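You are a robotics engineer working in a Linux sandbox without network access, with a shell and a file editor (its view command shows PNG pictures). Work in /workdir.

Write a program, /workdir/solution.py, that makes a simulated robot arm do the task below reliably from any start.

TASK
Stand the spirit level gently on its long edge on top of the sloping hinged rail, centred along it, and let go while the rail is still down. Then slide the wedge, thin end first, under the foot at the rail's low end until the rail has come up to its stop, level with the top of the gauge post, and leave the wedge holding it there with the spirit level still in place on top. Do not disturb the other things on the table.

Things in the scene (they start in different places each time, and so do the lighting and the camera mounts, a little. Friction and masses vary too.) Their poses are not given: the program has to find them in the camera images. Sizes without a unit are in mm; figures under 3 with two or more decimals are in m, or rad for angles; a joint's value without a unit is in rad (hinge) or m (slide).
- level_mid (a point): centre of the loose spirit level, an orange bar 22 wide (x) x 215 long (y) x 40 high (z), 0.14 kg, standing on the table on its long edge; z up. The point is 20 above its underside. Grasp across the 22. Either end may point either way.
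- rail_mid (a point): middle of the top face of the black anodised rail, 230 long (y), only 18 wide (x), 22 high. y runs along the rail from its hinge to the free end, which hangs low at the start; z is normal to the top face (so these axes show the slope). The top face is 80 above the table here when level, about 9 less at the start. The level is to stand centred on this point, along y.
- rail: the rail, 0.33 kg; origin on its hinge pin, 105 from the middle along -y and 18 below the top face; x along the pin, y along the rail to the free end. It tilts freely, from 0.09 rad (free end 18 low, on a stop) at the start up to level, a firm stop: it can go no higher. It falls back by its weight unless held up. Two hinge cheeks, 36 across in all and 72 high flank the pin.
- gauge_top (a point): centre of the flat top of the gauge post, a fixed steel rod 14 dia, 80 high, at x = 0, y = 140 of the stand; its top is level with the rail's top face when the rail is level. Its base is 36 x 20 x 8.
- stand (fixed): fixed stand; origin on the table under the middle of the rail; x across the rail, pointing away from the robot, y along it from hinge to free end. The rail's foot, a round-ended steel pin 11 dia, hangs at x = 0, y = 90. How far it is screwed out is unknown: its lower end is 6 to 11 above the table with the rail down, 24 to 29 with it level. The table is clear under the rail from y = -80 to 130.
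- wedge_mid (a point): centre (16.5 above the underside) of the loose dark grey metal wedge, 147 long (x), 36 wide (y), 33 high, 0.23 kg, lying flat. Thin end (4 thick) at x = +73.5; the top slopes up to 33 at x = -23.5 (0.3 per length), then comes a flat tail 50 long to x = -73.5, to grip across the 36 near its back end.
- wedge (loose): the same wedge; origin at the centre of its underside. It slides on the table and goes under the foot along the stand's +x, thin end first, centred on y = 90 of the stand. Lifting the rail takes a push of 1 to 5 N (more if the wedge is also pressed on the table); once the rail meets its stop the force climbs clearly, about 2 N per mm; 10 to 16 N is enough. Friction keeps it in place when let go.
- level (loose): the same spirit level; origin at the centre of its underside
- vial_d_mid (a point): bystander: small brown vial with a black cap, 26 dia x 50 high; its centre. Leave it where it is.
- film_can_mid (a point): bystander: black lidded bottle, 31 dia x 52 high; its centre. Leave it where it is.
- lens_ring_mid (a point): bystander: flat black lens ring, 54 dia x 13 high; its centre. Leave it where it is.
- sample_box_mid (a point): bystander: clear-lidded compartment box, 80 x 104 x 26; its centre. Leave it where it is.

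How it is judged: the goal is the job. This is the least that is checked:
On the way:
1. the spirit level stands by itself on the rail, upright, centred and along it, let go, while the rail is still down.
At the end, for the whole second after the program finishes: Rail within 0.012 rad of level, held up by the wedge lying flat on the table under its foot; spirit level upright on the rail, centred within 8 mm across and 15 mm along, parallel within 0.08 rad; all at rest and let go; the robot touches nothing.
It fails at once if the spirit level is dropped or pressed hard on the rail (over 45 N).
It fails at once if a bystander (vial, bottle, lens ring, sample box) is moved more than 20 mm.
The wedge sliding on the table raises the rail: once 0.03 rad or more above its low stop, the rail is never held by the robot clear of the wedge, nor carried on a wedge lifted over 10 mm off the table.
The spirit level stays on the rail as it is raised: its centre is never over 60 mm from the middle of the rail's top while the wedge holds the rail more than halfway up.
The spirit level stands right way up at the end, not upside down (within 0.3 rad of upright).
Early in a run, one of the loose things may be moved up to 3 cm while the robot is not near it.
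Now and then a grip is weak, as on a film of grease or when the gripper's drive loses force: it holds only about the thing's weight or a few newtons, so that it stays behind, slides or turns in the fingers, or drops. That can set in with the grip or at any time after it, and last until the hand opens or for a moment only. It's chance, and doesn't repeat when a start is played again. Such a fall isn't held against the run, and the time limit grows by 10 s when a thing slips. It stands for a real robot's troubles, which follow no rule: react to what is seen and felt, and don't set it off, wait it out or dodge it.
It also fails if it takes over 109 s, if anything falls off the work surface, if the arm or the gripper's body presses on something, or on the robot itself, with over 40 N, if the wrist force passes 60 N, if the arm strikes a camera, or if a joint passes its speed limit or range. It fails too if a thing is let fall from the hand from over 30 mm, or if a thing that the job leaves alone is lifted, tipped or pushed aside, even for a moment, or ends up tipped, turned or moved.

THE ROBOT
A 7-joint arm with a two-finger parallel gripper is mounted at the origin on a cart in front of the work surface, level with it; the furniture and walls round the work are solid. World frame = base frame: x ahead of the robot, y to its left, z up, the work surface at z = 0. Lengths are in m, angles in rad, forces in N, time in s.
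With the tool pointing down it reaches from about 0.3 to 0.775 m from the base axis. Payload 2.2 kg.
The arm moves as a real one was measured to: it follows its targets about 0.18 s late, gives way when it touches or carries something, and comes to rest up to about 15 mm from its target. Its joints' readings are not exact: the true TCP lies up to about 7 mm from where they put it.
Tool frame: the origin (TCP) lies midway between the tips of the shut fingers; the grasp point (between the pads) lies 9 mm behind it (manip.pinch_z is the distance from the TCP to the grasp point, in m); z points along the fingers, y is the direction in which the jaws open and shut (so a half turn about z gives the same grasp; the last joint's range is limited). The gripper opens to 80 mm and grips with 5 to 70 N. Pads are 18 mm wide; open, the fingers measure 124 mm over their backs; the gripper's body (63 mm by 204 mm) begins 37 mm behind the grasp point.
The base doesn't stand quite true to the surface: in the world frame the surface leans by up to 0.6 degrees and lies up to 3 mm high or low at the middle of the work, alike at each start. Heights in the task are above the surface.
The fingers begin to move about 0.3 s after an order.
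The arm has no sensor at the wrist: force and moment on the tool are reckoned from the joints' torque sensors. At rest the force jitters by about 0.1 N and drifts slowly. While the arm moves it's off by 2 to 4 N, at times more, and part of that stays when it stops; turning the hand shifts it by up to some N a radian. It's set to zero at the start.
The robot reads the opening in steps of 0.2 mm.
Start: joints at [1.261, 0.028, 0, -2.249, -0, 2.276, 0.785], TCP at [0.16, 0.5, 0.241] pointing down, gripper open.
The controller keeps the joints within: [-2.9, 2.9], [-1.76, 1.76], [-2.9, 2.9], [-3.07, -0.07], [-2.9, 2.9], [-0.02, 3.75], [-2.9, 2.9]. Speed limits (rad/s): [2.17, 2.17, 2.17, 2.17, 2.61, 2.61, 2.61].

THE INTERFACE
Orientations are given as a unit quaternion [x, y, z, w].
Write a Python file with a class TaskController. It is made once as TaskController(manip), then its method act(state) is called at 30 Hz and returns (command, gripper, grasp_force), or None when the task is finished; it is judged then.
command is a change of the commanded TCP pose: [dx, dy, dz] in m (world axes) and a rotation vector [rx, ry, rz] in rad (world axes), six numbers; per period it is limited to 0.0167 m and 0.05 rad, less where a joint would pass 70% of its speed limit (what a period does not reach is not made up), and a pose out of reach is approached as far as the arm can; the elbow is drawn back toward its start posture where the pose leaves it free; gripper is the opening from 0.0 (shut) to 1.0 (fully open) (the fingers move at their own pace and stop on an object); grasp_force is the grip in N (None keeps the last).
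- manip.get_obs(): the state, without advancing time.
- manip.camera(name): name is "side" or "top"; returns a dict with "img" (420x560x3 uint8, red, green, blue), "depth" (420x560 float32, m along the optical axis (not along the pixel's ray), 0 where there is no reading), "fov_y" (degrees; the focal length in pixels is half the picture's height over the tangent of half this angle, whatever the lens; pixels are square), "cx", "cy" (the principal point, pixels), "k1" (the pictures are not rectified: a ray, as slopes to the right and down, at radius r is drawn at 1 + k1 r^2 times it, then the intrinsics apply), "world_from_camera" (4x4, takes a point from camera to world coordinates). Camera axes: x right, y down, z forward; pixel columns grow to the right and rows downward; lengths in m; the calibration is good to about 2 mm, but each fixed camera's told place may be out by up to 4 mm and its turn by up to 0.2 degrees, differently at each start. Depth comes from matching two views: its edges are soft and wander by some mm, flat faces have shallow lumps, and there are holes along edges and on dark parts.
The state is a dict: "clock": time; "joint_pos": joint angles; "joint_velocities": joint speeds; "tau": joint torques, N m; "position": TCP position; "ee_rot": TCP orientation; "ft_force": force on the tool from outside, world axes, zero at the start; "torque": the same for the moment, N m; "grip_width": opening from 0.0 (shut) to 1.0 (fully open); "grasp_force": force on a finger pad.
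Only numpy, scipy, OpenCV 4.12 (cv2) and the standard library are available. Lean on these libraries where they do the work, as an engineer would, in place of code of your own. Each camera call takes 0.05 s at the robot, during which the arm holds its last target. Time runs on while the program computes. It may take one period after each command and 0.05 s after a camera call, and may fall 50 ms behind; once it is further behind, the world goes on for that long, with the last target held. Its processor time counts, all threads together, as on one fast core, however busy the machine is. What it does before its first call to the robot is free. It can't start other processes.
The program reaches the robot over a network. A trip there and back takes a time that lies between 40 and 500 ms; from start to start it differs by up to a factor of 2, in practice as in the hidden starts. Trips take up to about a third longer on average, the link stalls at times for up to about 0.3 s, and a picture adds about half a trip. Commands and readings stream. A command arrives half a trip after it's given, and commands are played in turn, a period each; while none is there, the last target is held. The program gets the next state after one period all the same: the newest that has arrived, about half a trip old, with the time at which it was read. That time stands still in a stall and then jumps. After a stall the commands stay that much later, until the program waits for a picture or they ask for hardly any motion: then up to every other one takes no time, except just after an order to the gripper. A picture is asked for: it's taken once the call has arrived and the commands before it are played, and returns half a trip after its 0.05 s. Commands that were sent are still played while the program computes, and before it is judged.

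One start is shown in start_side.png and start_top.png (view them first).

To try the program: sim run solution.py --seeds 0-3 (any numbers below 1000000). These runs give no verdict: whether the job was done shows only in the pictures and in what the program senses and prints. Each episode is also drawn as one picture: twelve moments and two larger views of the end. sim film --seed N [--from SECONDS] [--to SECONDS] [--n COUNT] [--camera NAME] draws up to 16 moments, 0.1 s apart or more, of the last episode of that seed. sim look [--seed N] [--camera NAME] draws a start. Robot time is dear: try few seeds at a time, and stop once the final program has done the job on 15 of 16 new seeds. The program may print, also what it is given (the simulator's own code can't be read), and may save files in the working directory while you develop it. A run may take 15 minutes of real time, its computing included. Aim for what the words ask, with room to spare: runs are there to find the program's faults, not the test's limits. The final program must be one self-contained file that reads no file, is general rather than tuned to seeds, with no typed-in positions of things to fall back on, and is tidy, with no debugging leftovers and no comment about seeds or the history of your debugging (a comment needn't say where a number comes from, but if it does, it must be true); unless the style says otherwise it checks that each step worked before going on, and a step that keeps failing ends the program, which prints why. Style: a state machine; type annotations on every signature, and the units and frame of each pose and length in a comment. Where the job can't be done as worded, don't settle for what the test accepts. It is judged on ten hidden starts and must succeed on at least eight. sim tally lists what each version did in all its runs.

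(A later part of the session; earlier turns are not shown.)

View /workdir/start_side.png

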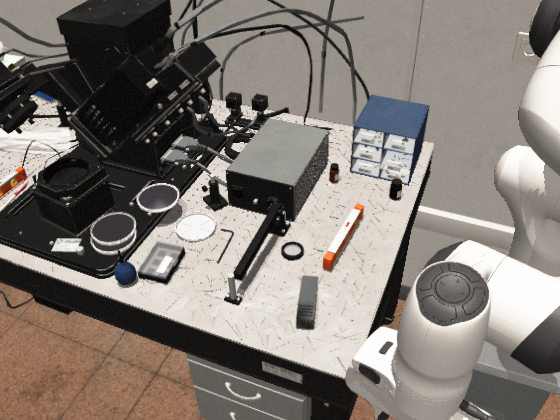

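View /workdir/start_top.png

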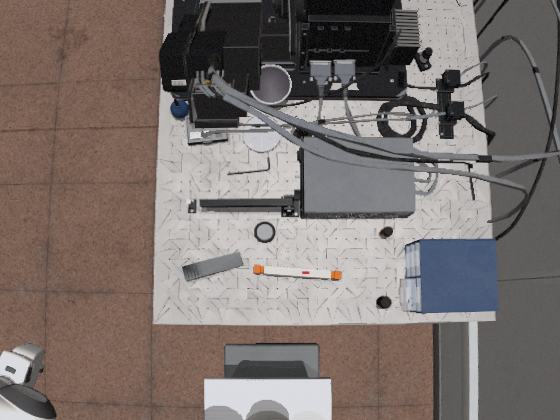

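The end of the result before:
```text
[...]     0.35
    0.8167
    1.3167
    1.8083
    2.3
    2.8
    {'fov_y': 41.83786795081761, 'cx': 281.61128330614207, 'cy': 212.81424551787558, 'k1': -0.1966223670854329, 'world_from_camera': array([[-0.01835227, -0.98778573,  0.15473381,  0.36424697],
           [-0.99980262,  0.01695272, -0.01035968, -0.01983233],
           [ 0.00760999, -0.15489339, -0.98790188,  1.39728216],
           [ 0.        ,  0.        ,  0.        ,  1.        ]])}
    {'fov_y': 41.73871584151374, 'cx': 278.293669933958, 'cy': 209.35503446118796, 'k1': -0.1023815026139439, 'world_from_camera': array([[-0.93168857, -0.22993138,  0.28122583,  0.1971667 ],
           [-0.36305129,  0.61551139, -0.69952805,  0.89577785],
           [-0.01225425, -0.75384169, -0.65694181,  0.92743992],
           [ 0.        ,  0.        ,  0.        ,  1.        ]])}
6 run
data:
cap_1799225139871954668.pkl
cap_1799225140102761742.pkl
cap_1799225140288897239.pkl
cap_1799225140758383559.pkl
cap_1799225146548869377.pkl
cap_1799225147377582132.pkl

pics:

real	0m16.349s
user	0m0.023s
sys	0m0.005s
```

```bash
cd /workdir; cat > dev/v.py <<'E'
import pickle,glob,numpy as np,cv2
def cloud(c):
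    f=210/np.tan(np.radians(c['fov_y'])/2)
    v,u=np.mgrid[:420,:560]
    xd=(u-c['cx'])/f; yd=(v-c['cy'])/f
    x,y=xd.copy(),yd.copy()
    for _ in range(20):
        s=1+c['k1']*(x*x+y*y); x=xd/s;y=yd/s
    P=np.stack([x,y,np.ones_like(x)],-1)*c['depth'][...,None]
    T=c['world_from_camera']
    return P@T[:3,:3].T+T[:3,3]
if __name__=='__main__':
  fs=sorted(glob.glob('data/cap_*.pkl'))
  for n,(a,b,c_,d) in (('top',(140,340,130,450)),('side',(150,350,130,450))):
    rows=[]
    for f in fs:
        D=pickle.load(open(f,'rb')); c=D[n][0]
        z=cloud(c)[...,2]
        zi=cv2.applyColorMap(np.clip((z+0.01)/0.11*255,0,255).astype(np.uint8),cv2.COLORMAP_TURBO); zi[c['depth']==0]=0
        rows.append(cv2.resize(np.hstack([c['img'][a:b,c_:d,::-1],zi[a:b,c_:d]]),None,fx=3,fy=3,interpolation=cv2.INTER_NEAREST))
    cv2.imwrite(f'pics/{n}A.png',np.vstack(rows[:3]));cv2.imwrite(f'pics/{n}B.png',np.vstack(rows[3:]))
E
python3 dev/v.py
```

View /workdir/pics/topA.png

View /workdir/pics/sideA.png

View /workdir/pics/topB.png

View /workdir/pics/sideB.png

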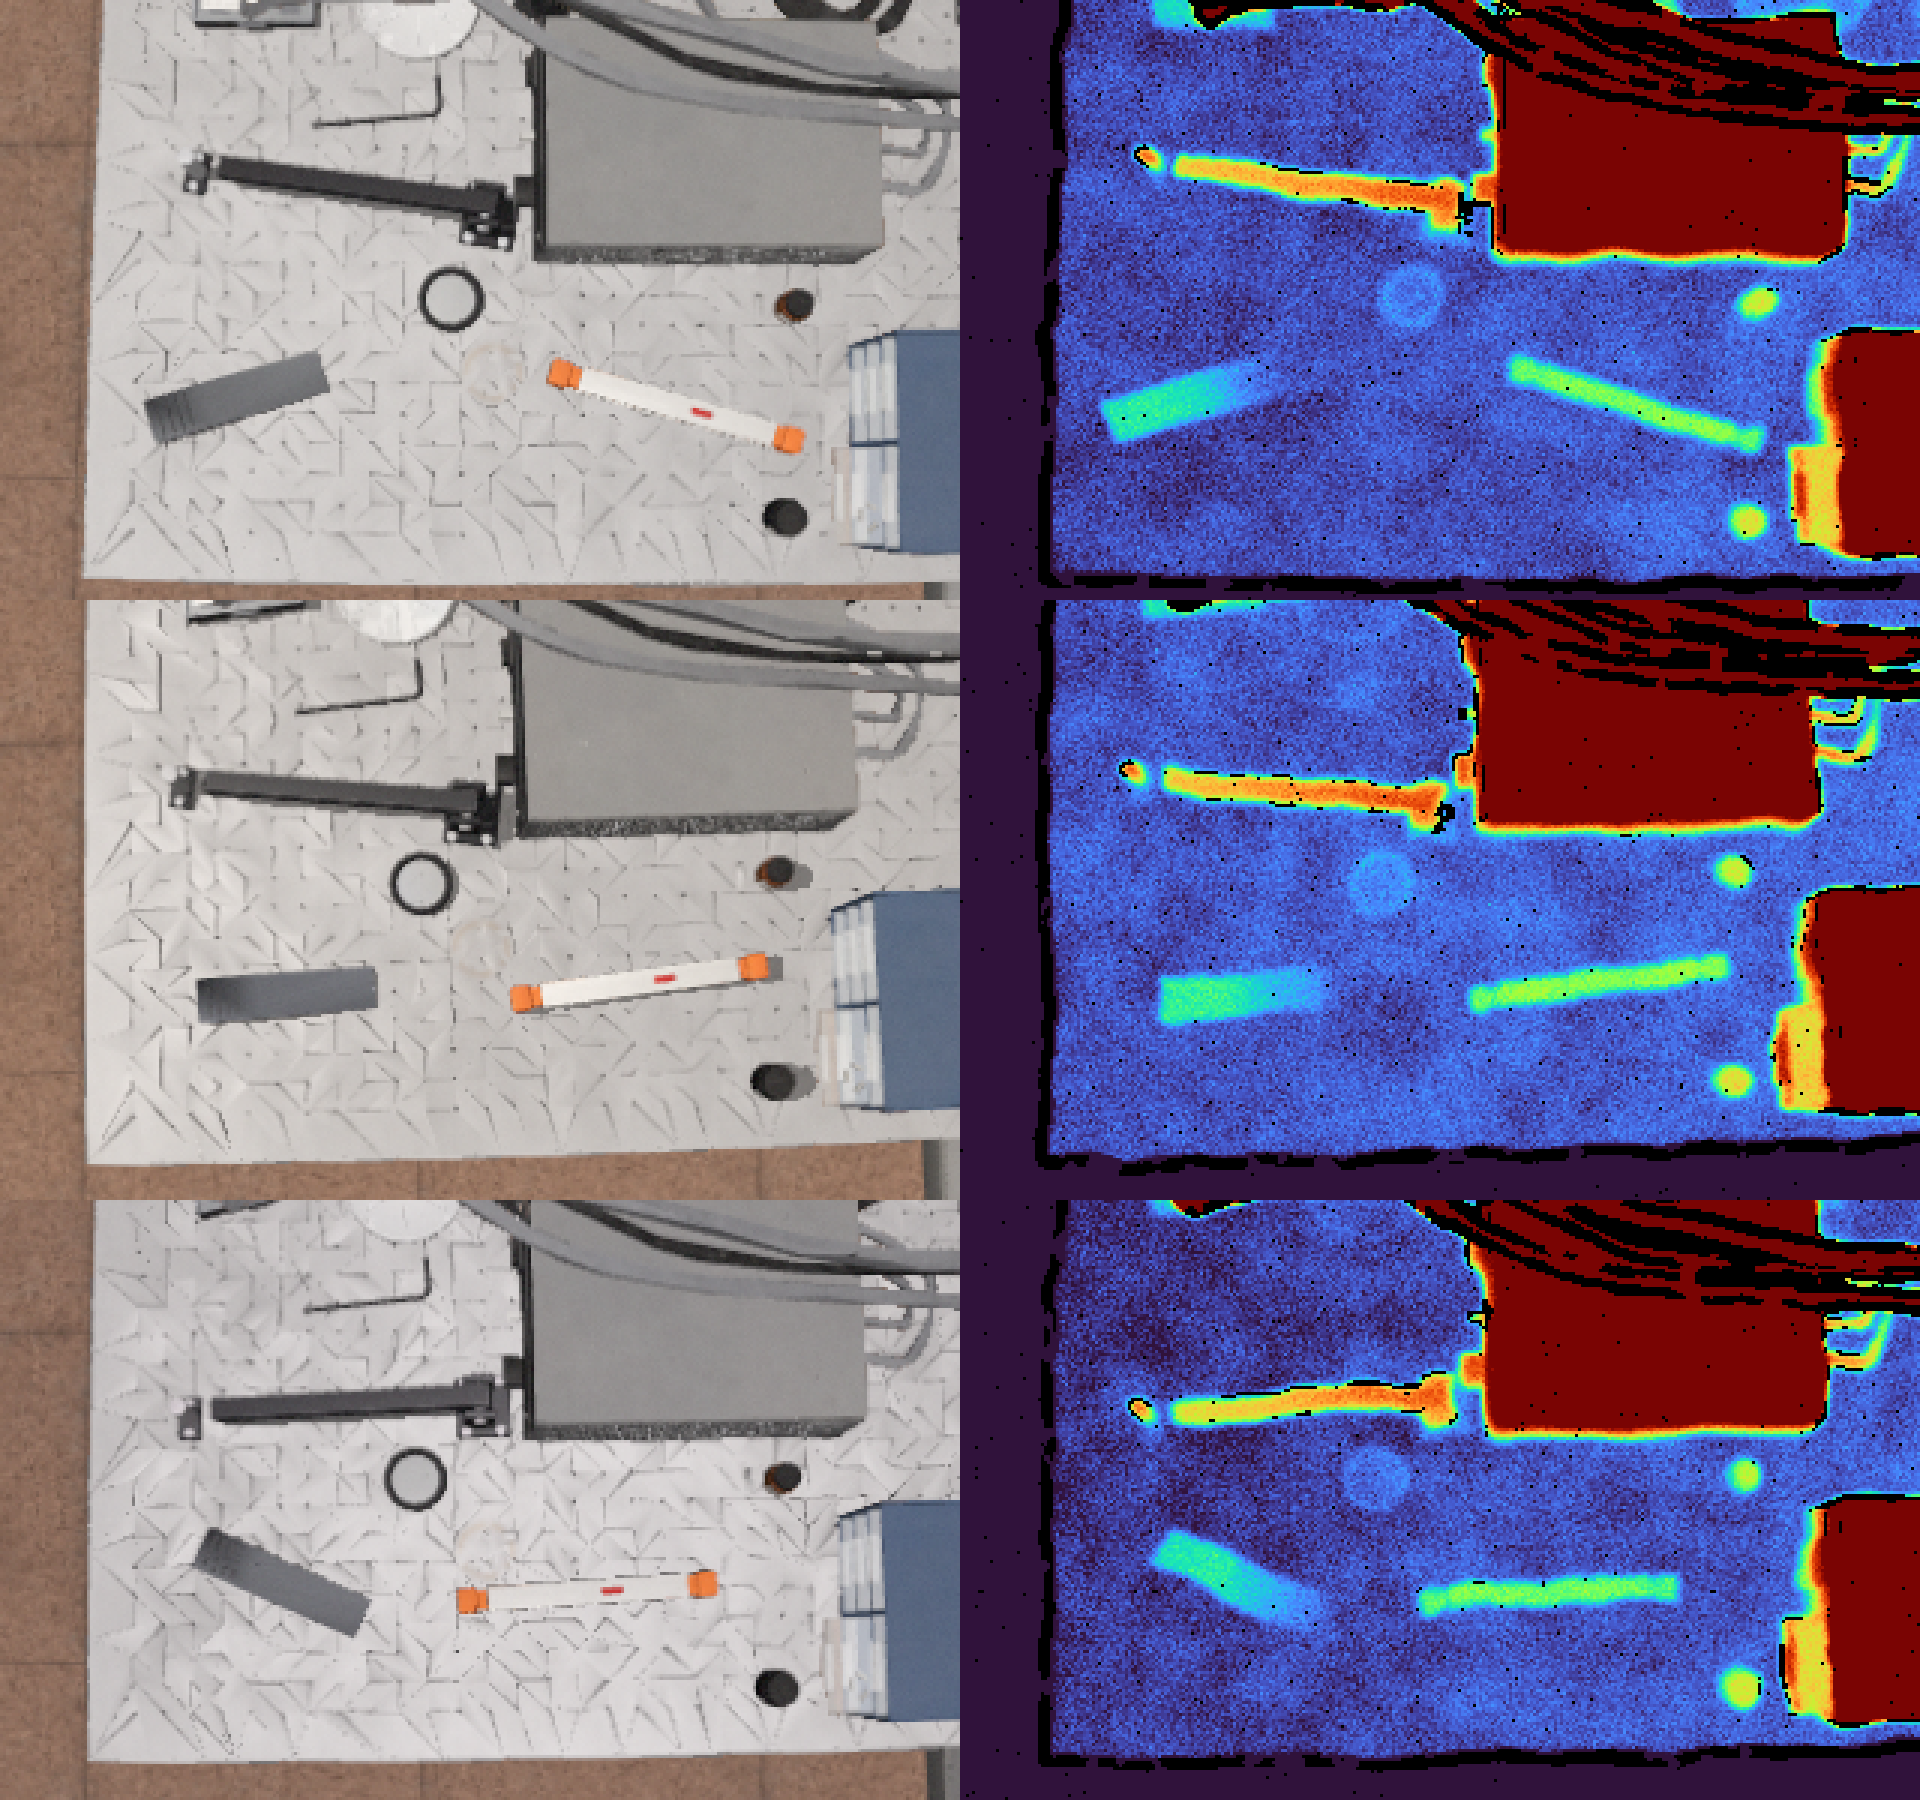

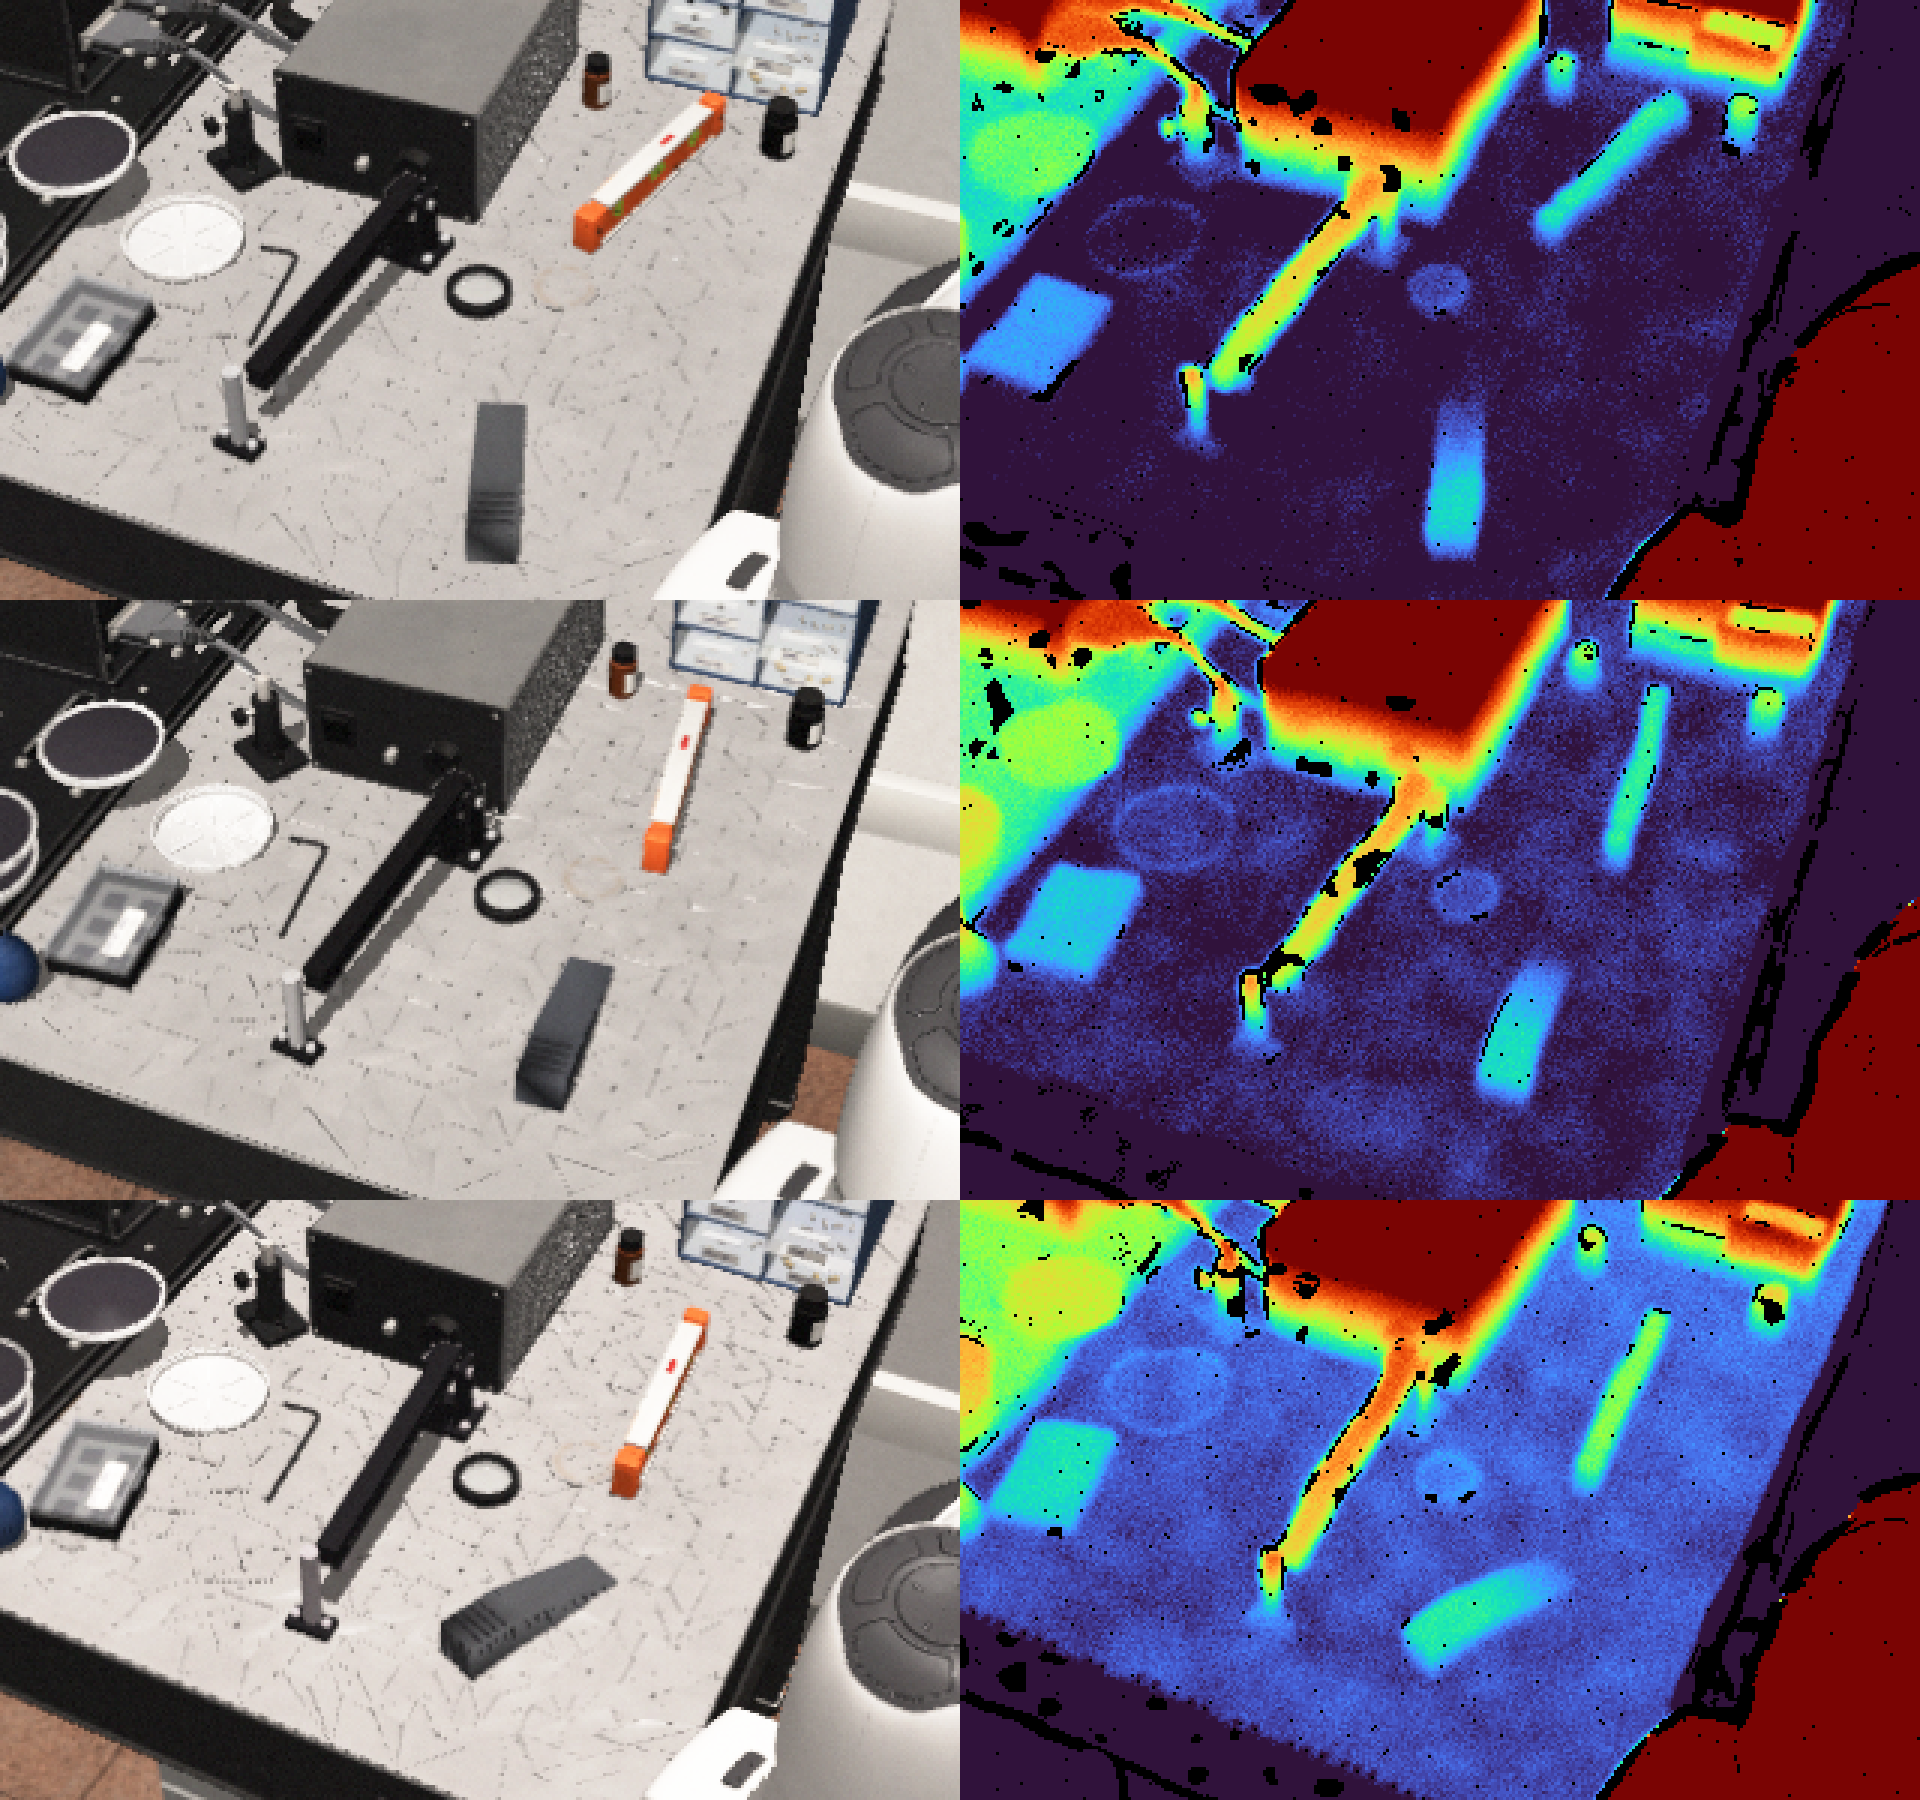

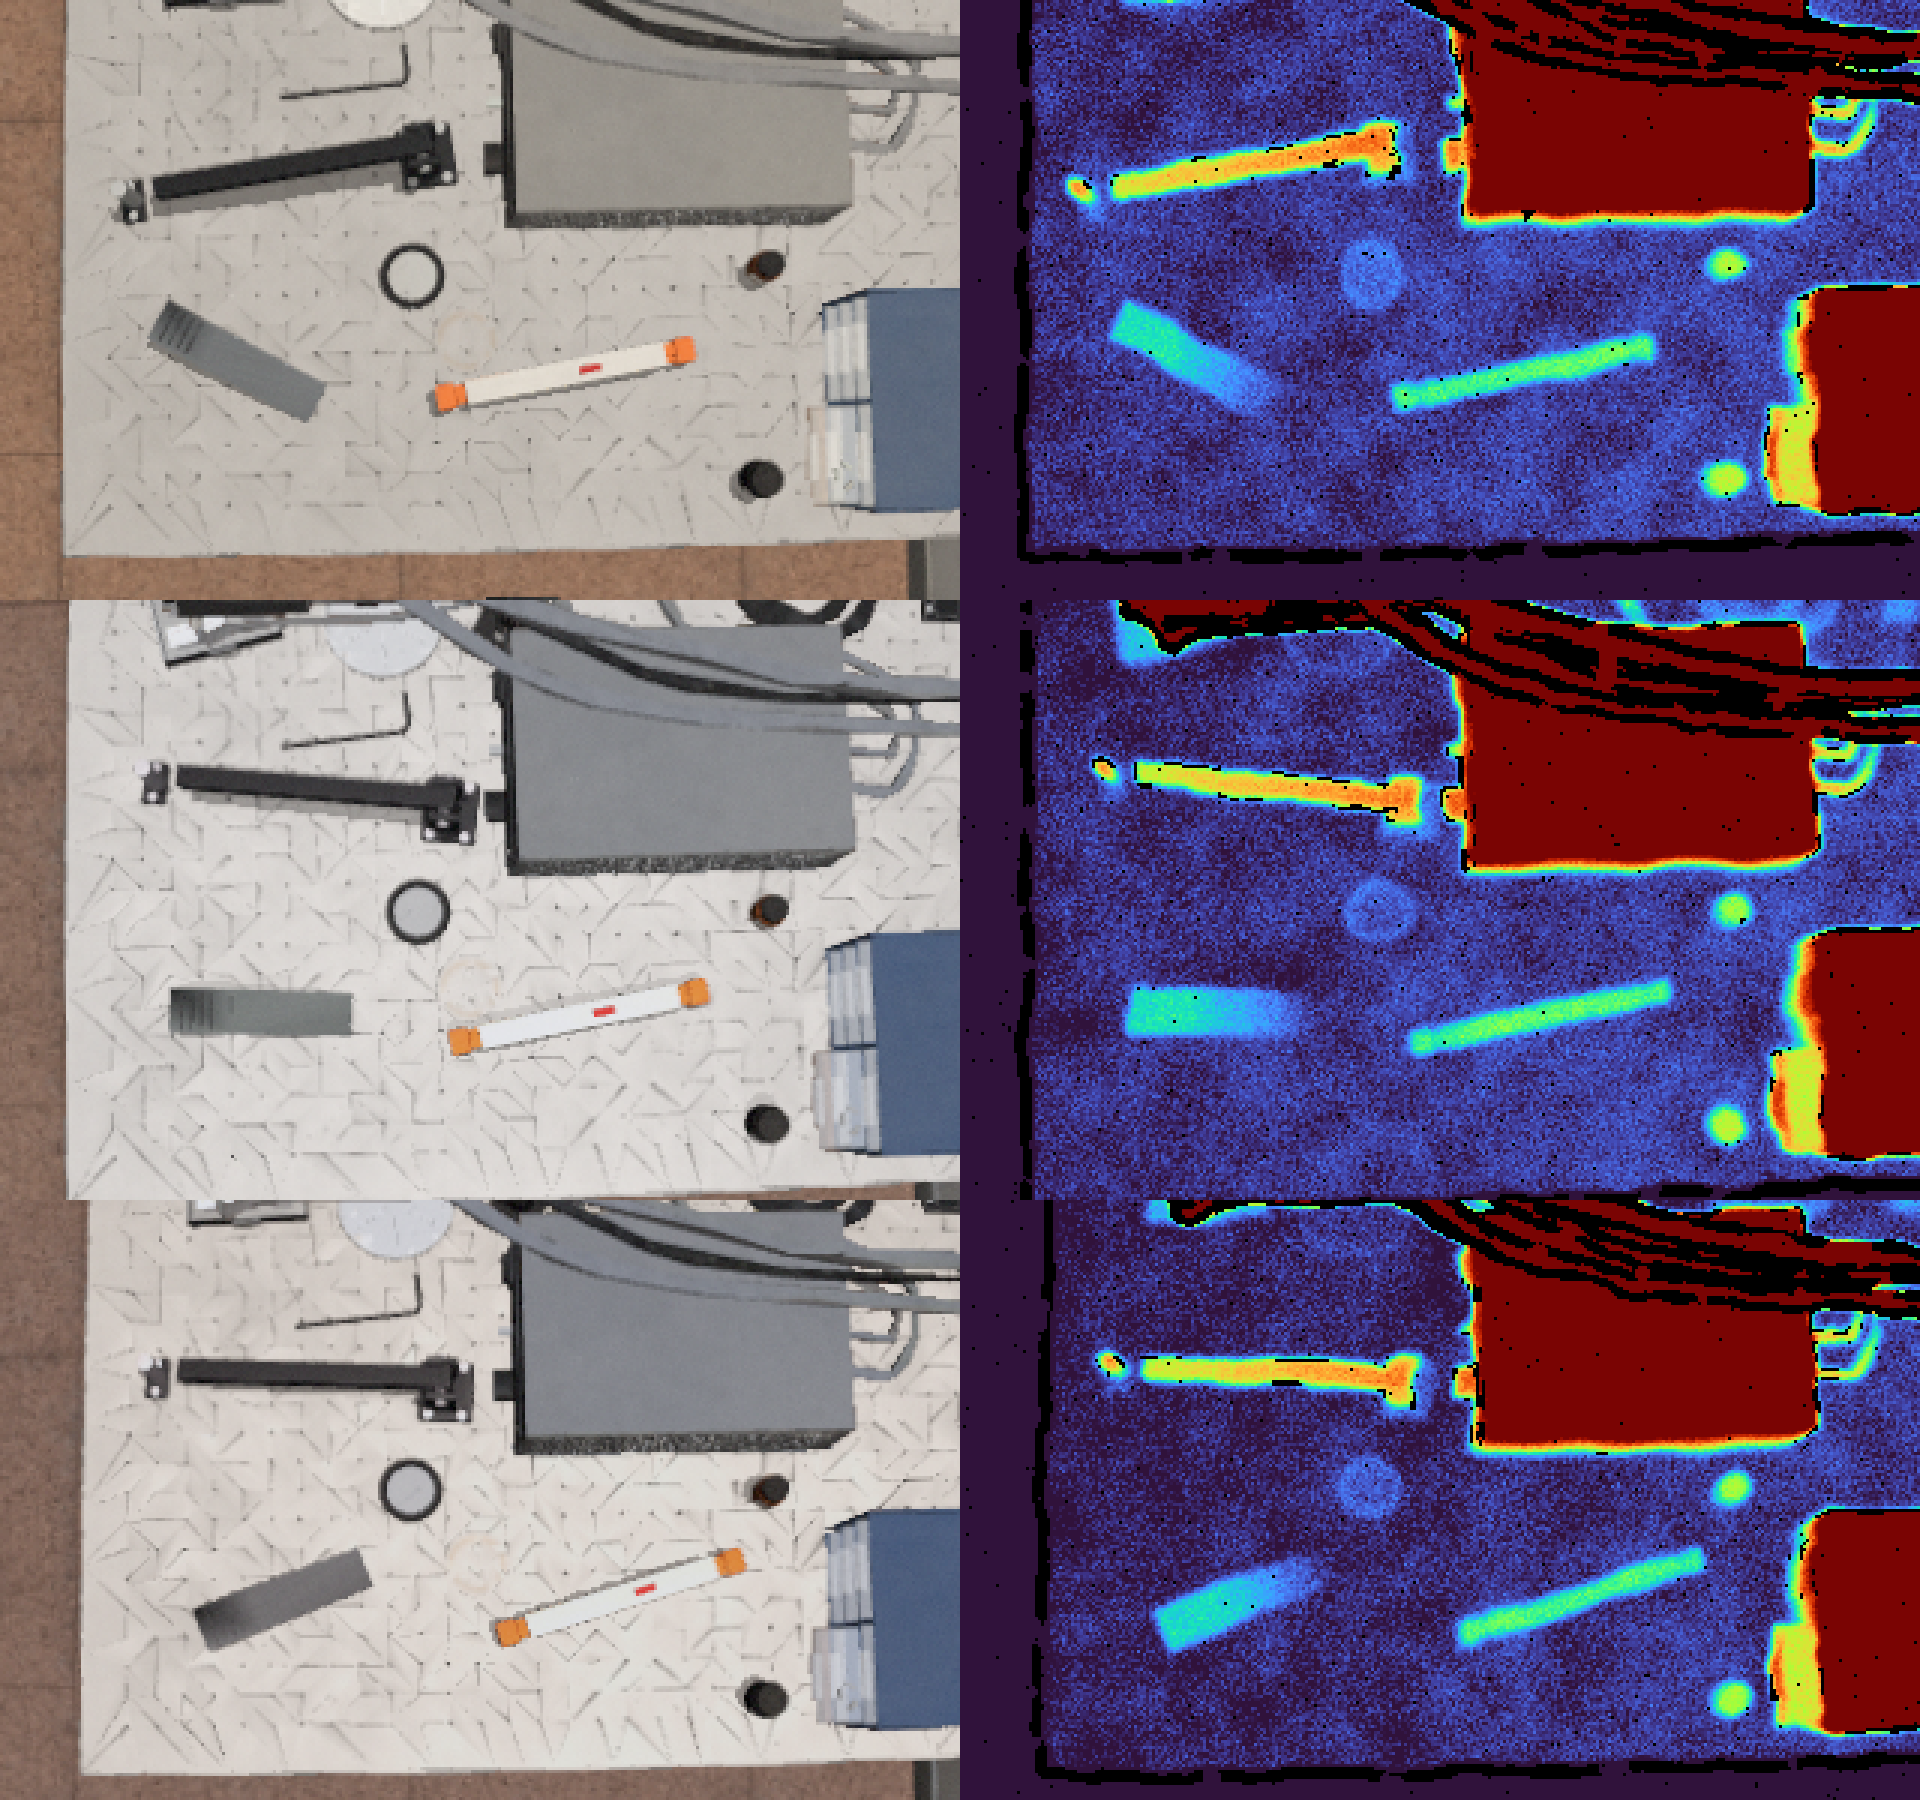

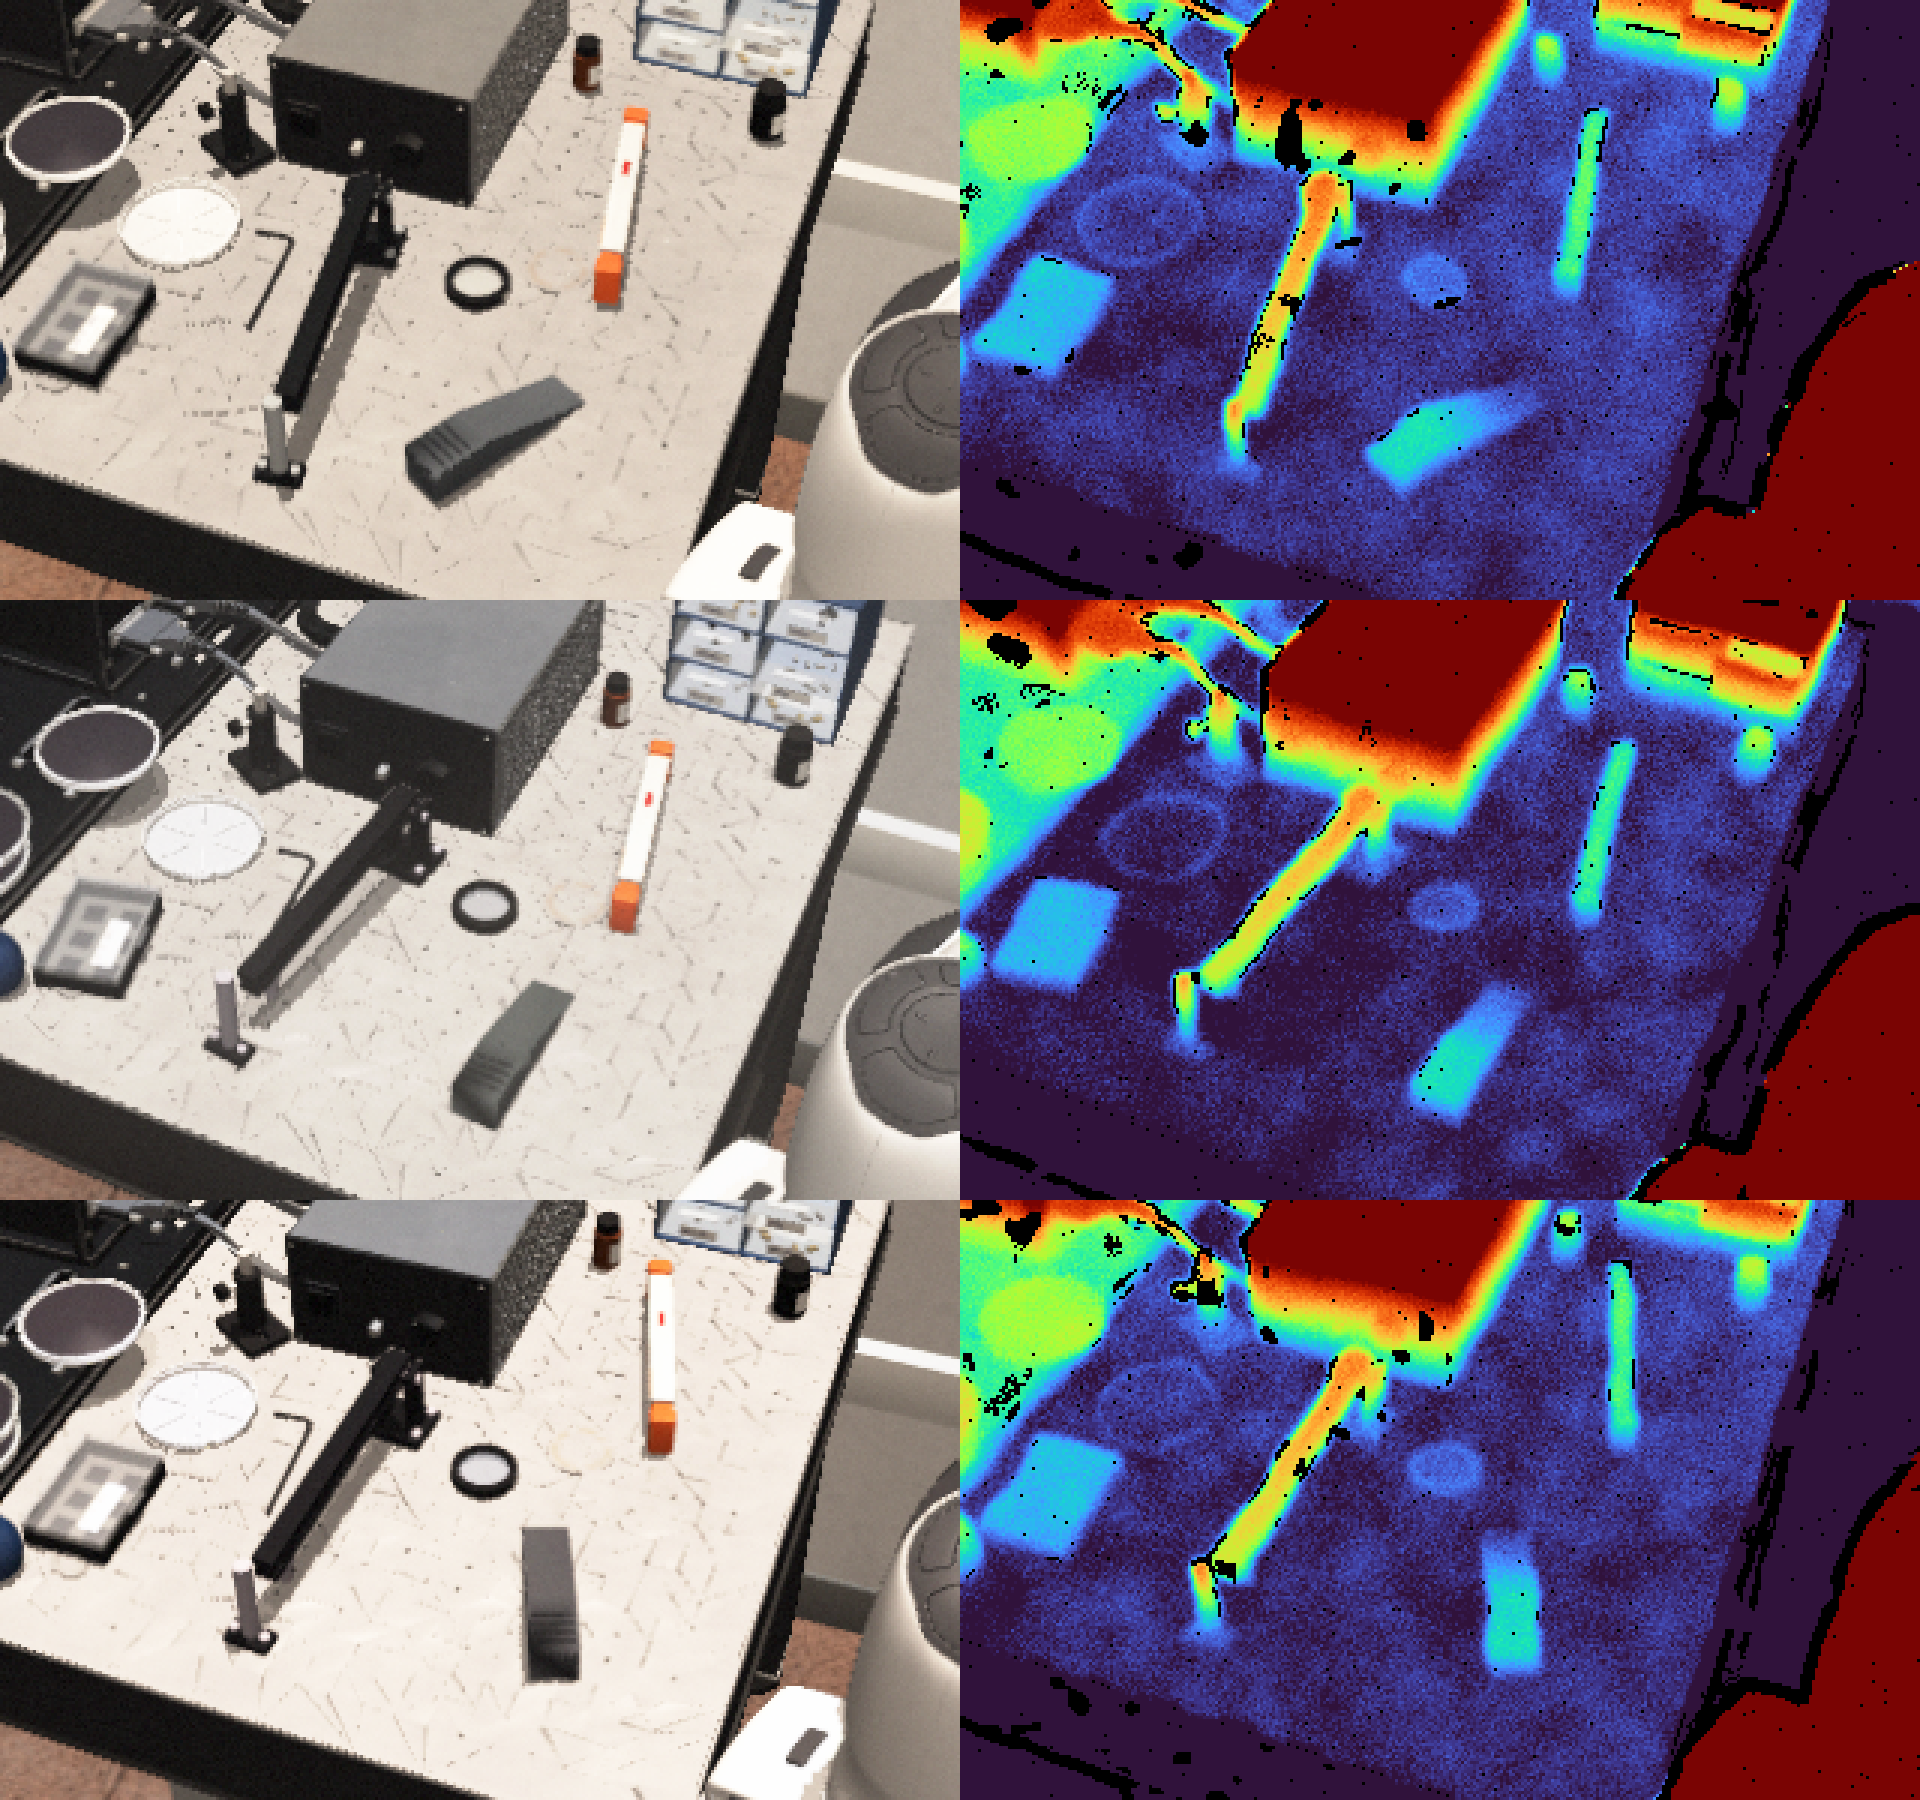

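```bash
cd /workdir; cat > dev/v2.py <<'E'
import sys; sys.path.insert(0,'dev')
from v import *
fs=sorted(glob.glob('data/cap_*.pkl'))
for f in fs:
    D=pickle.load(open(f,'rb'))
    for n in ('top','side'):
      for c in D[n][:2]:
        P=cloud(c).reshape(-1,3)
        Q=P[(abs(P[:,2])<0.025)&(P[:,0]>0.29)&(P[:,0]<0.65)&(P[:,1]>-0.25)&(P[:,1]<0.27)]
        A=np.c_[Q[:,0]-0.45,Q[:,1]-0.05,np.ones(len(Q))];k=np.ones(len(Q),bool)
        for i in range(5):
            p=np.linalg.lstsq(A[k],Q[k,2],rcond=None)[0]; r=Q[:,2]-A@p;k=abs(r)<2.5*r[k].std()
        print(n,np.round(p*1000,1),round(r[k].std()*1000,1),end=' | ')
    print(np.abs(D['top'][0]['img'].astype(float)-D['top'][1]['img']).mean())
D=pickle.load(open(fs[0],'rb'))
P=np.vstack([cloud(D[n][0])[D[n][0]['depth']>0] for n in('top','side')])
H=np.full((300,300),-0.1)
i=((1.0-P[:,0])/0.004).astype(int);j=((0.6-P[:,1])/0.004).astype(int);k=(i>=0)&(i<300)&(j>=0)&(j<300)
np.maximum.at(H,(i[k],j[k]),P[k,2])
im=cv2.resize(cv2.applyColorMap(np.clip(H/0.7*255,0,255).astype(np.uint8),cv2.COLORMAP_TURBO),None,fx=4,fy=4,interpolation=0)
for t in range(0,12):
    cv2.line(im,(0,t*100),(1200,t*100),(255,255,255));cv2.line(im,(t*100,0),(t*100,1200),(255,255,255))
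    cv2.putText(im,'x%.1f'%(1-t*.1),(0,t*100+14),0,.5,(255,255,255));cv2.putText(im,'y%.1f'%(.6-t*.1),(t*100,1190),0,.5,(255,255,255))
cv2.imwrite('pics/h.png',im)
for x,y in((.58,-.15),(.35,-.35),(.68,-.05),(.7,.1),(.65,-.3),(.62,-.4)):print(x,y,H[int((1-x)/.004)-4:int((1-x)/.004)+4,int((.6-y)/.004)-4:int((.6-y)/.004)+4].max())
E
python3 dev/v2.py
```

View /workdir/pics/h.png

```text
top [ 3.3 -7.7 -0.7] 3.2 | top [ 1.4 -7.1 -0.8] 3.1 | side [ -5.   -3.5 -10.8] 2.3 | side [ -5.6  -4.6 -10.6] 2.3 | 1.660749716553288
top [ 2.6 -5.5  1.2] 3.4 | top [ 2.8 -4.6  1.4] 3.3 | side [ 3.7 -1.7 -7. ] 2.5 | side [ 2.  -1.4 -7.1] 2.4 | 1.6778713151927438
top [ -2.8 -10.7  -2.1] 3.4 | top [ -1.2 -10.9  -2.3] 3.2 | side [ 0.3 -9.6  0.7] 2.5 | side [  0.9 -10.9   0.7] 2.5 | 1.7476190476190476
top [ 2.7 -5.6 -4.1] 3.2 | top [ 1.6 -5.  -4.2] 3.2 | side [-3.5 -5.9 -4.6] 2.4 | side [-1.8 -5.  -4.7] 2.5 | 1.7504577664399092
top [-1.2 -7.1 -4.6] 3.1 | top [-0.7 -7.7 -4.7] 3.2 | side [-5.9 -5.8 -7.1] 2.5 | side [-4.9 -4.6 -7.1] 2.5 | 1.81625141723356
top [-0.  -7.3 -6.8] 3.2 | top [ 0.7 -8.1 -6.8] 3.3 | side [-4.  -4.  -5.9] 2.2 | side [-5.5 -2.8 -5.9] 2.3 | 1.8921442743764172
0.58 -0.15 0.6107069513733921
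0.35 -0.35 0.16223862956927038
0.68 -0.05 0.5652756092971443
0.7 0.1 0.5550287529438667
0.65 -0.3 0.468739860272299
0.62 -0.4 0.41641767947149877
```

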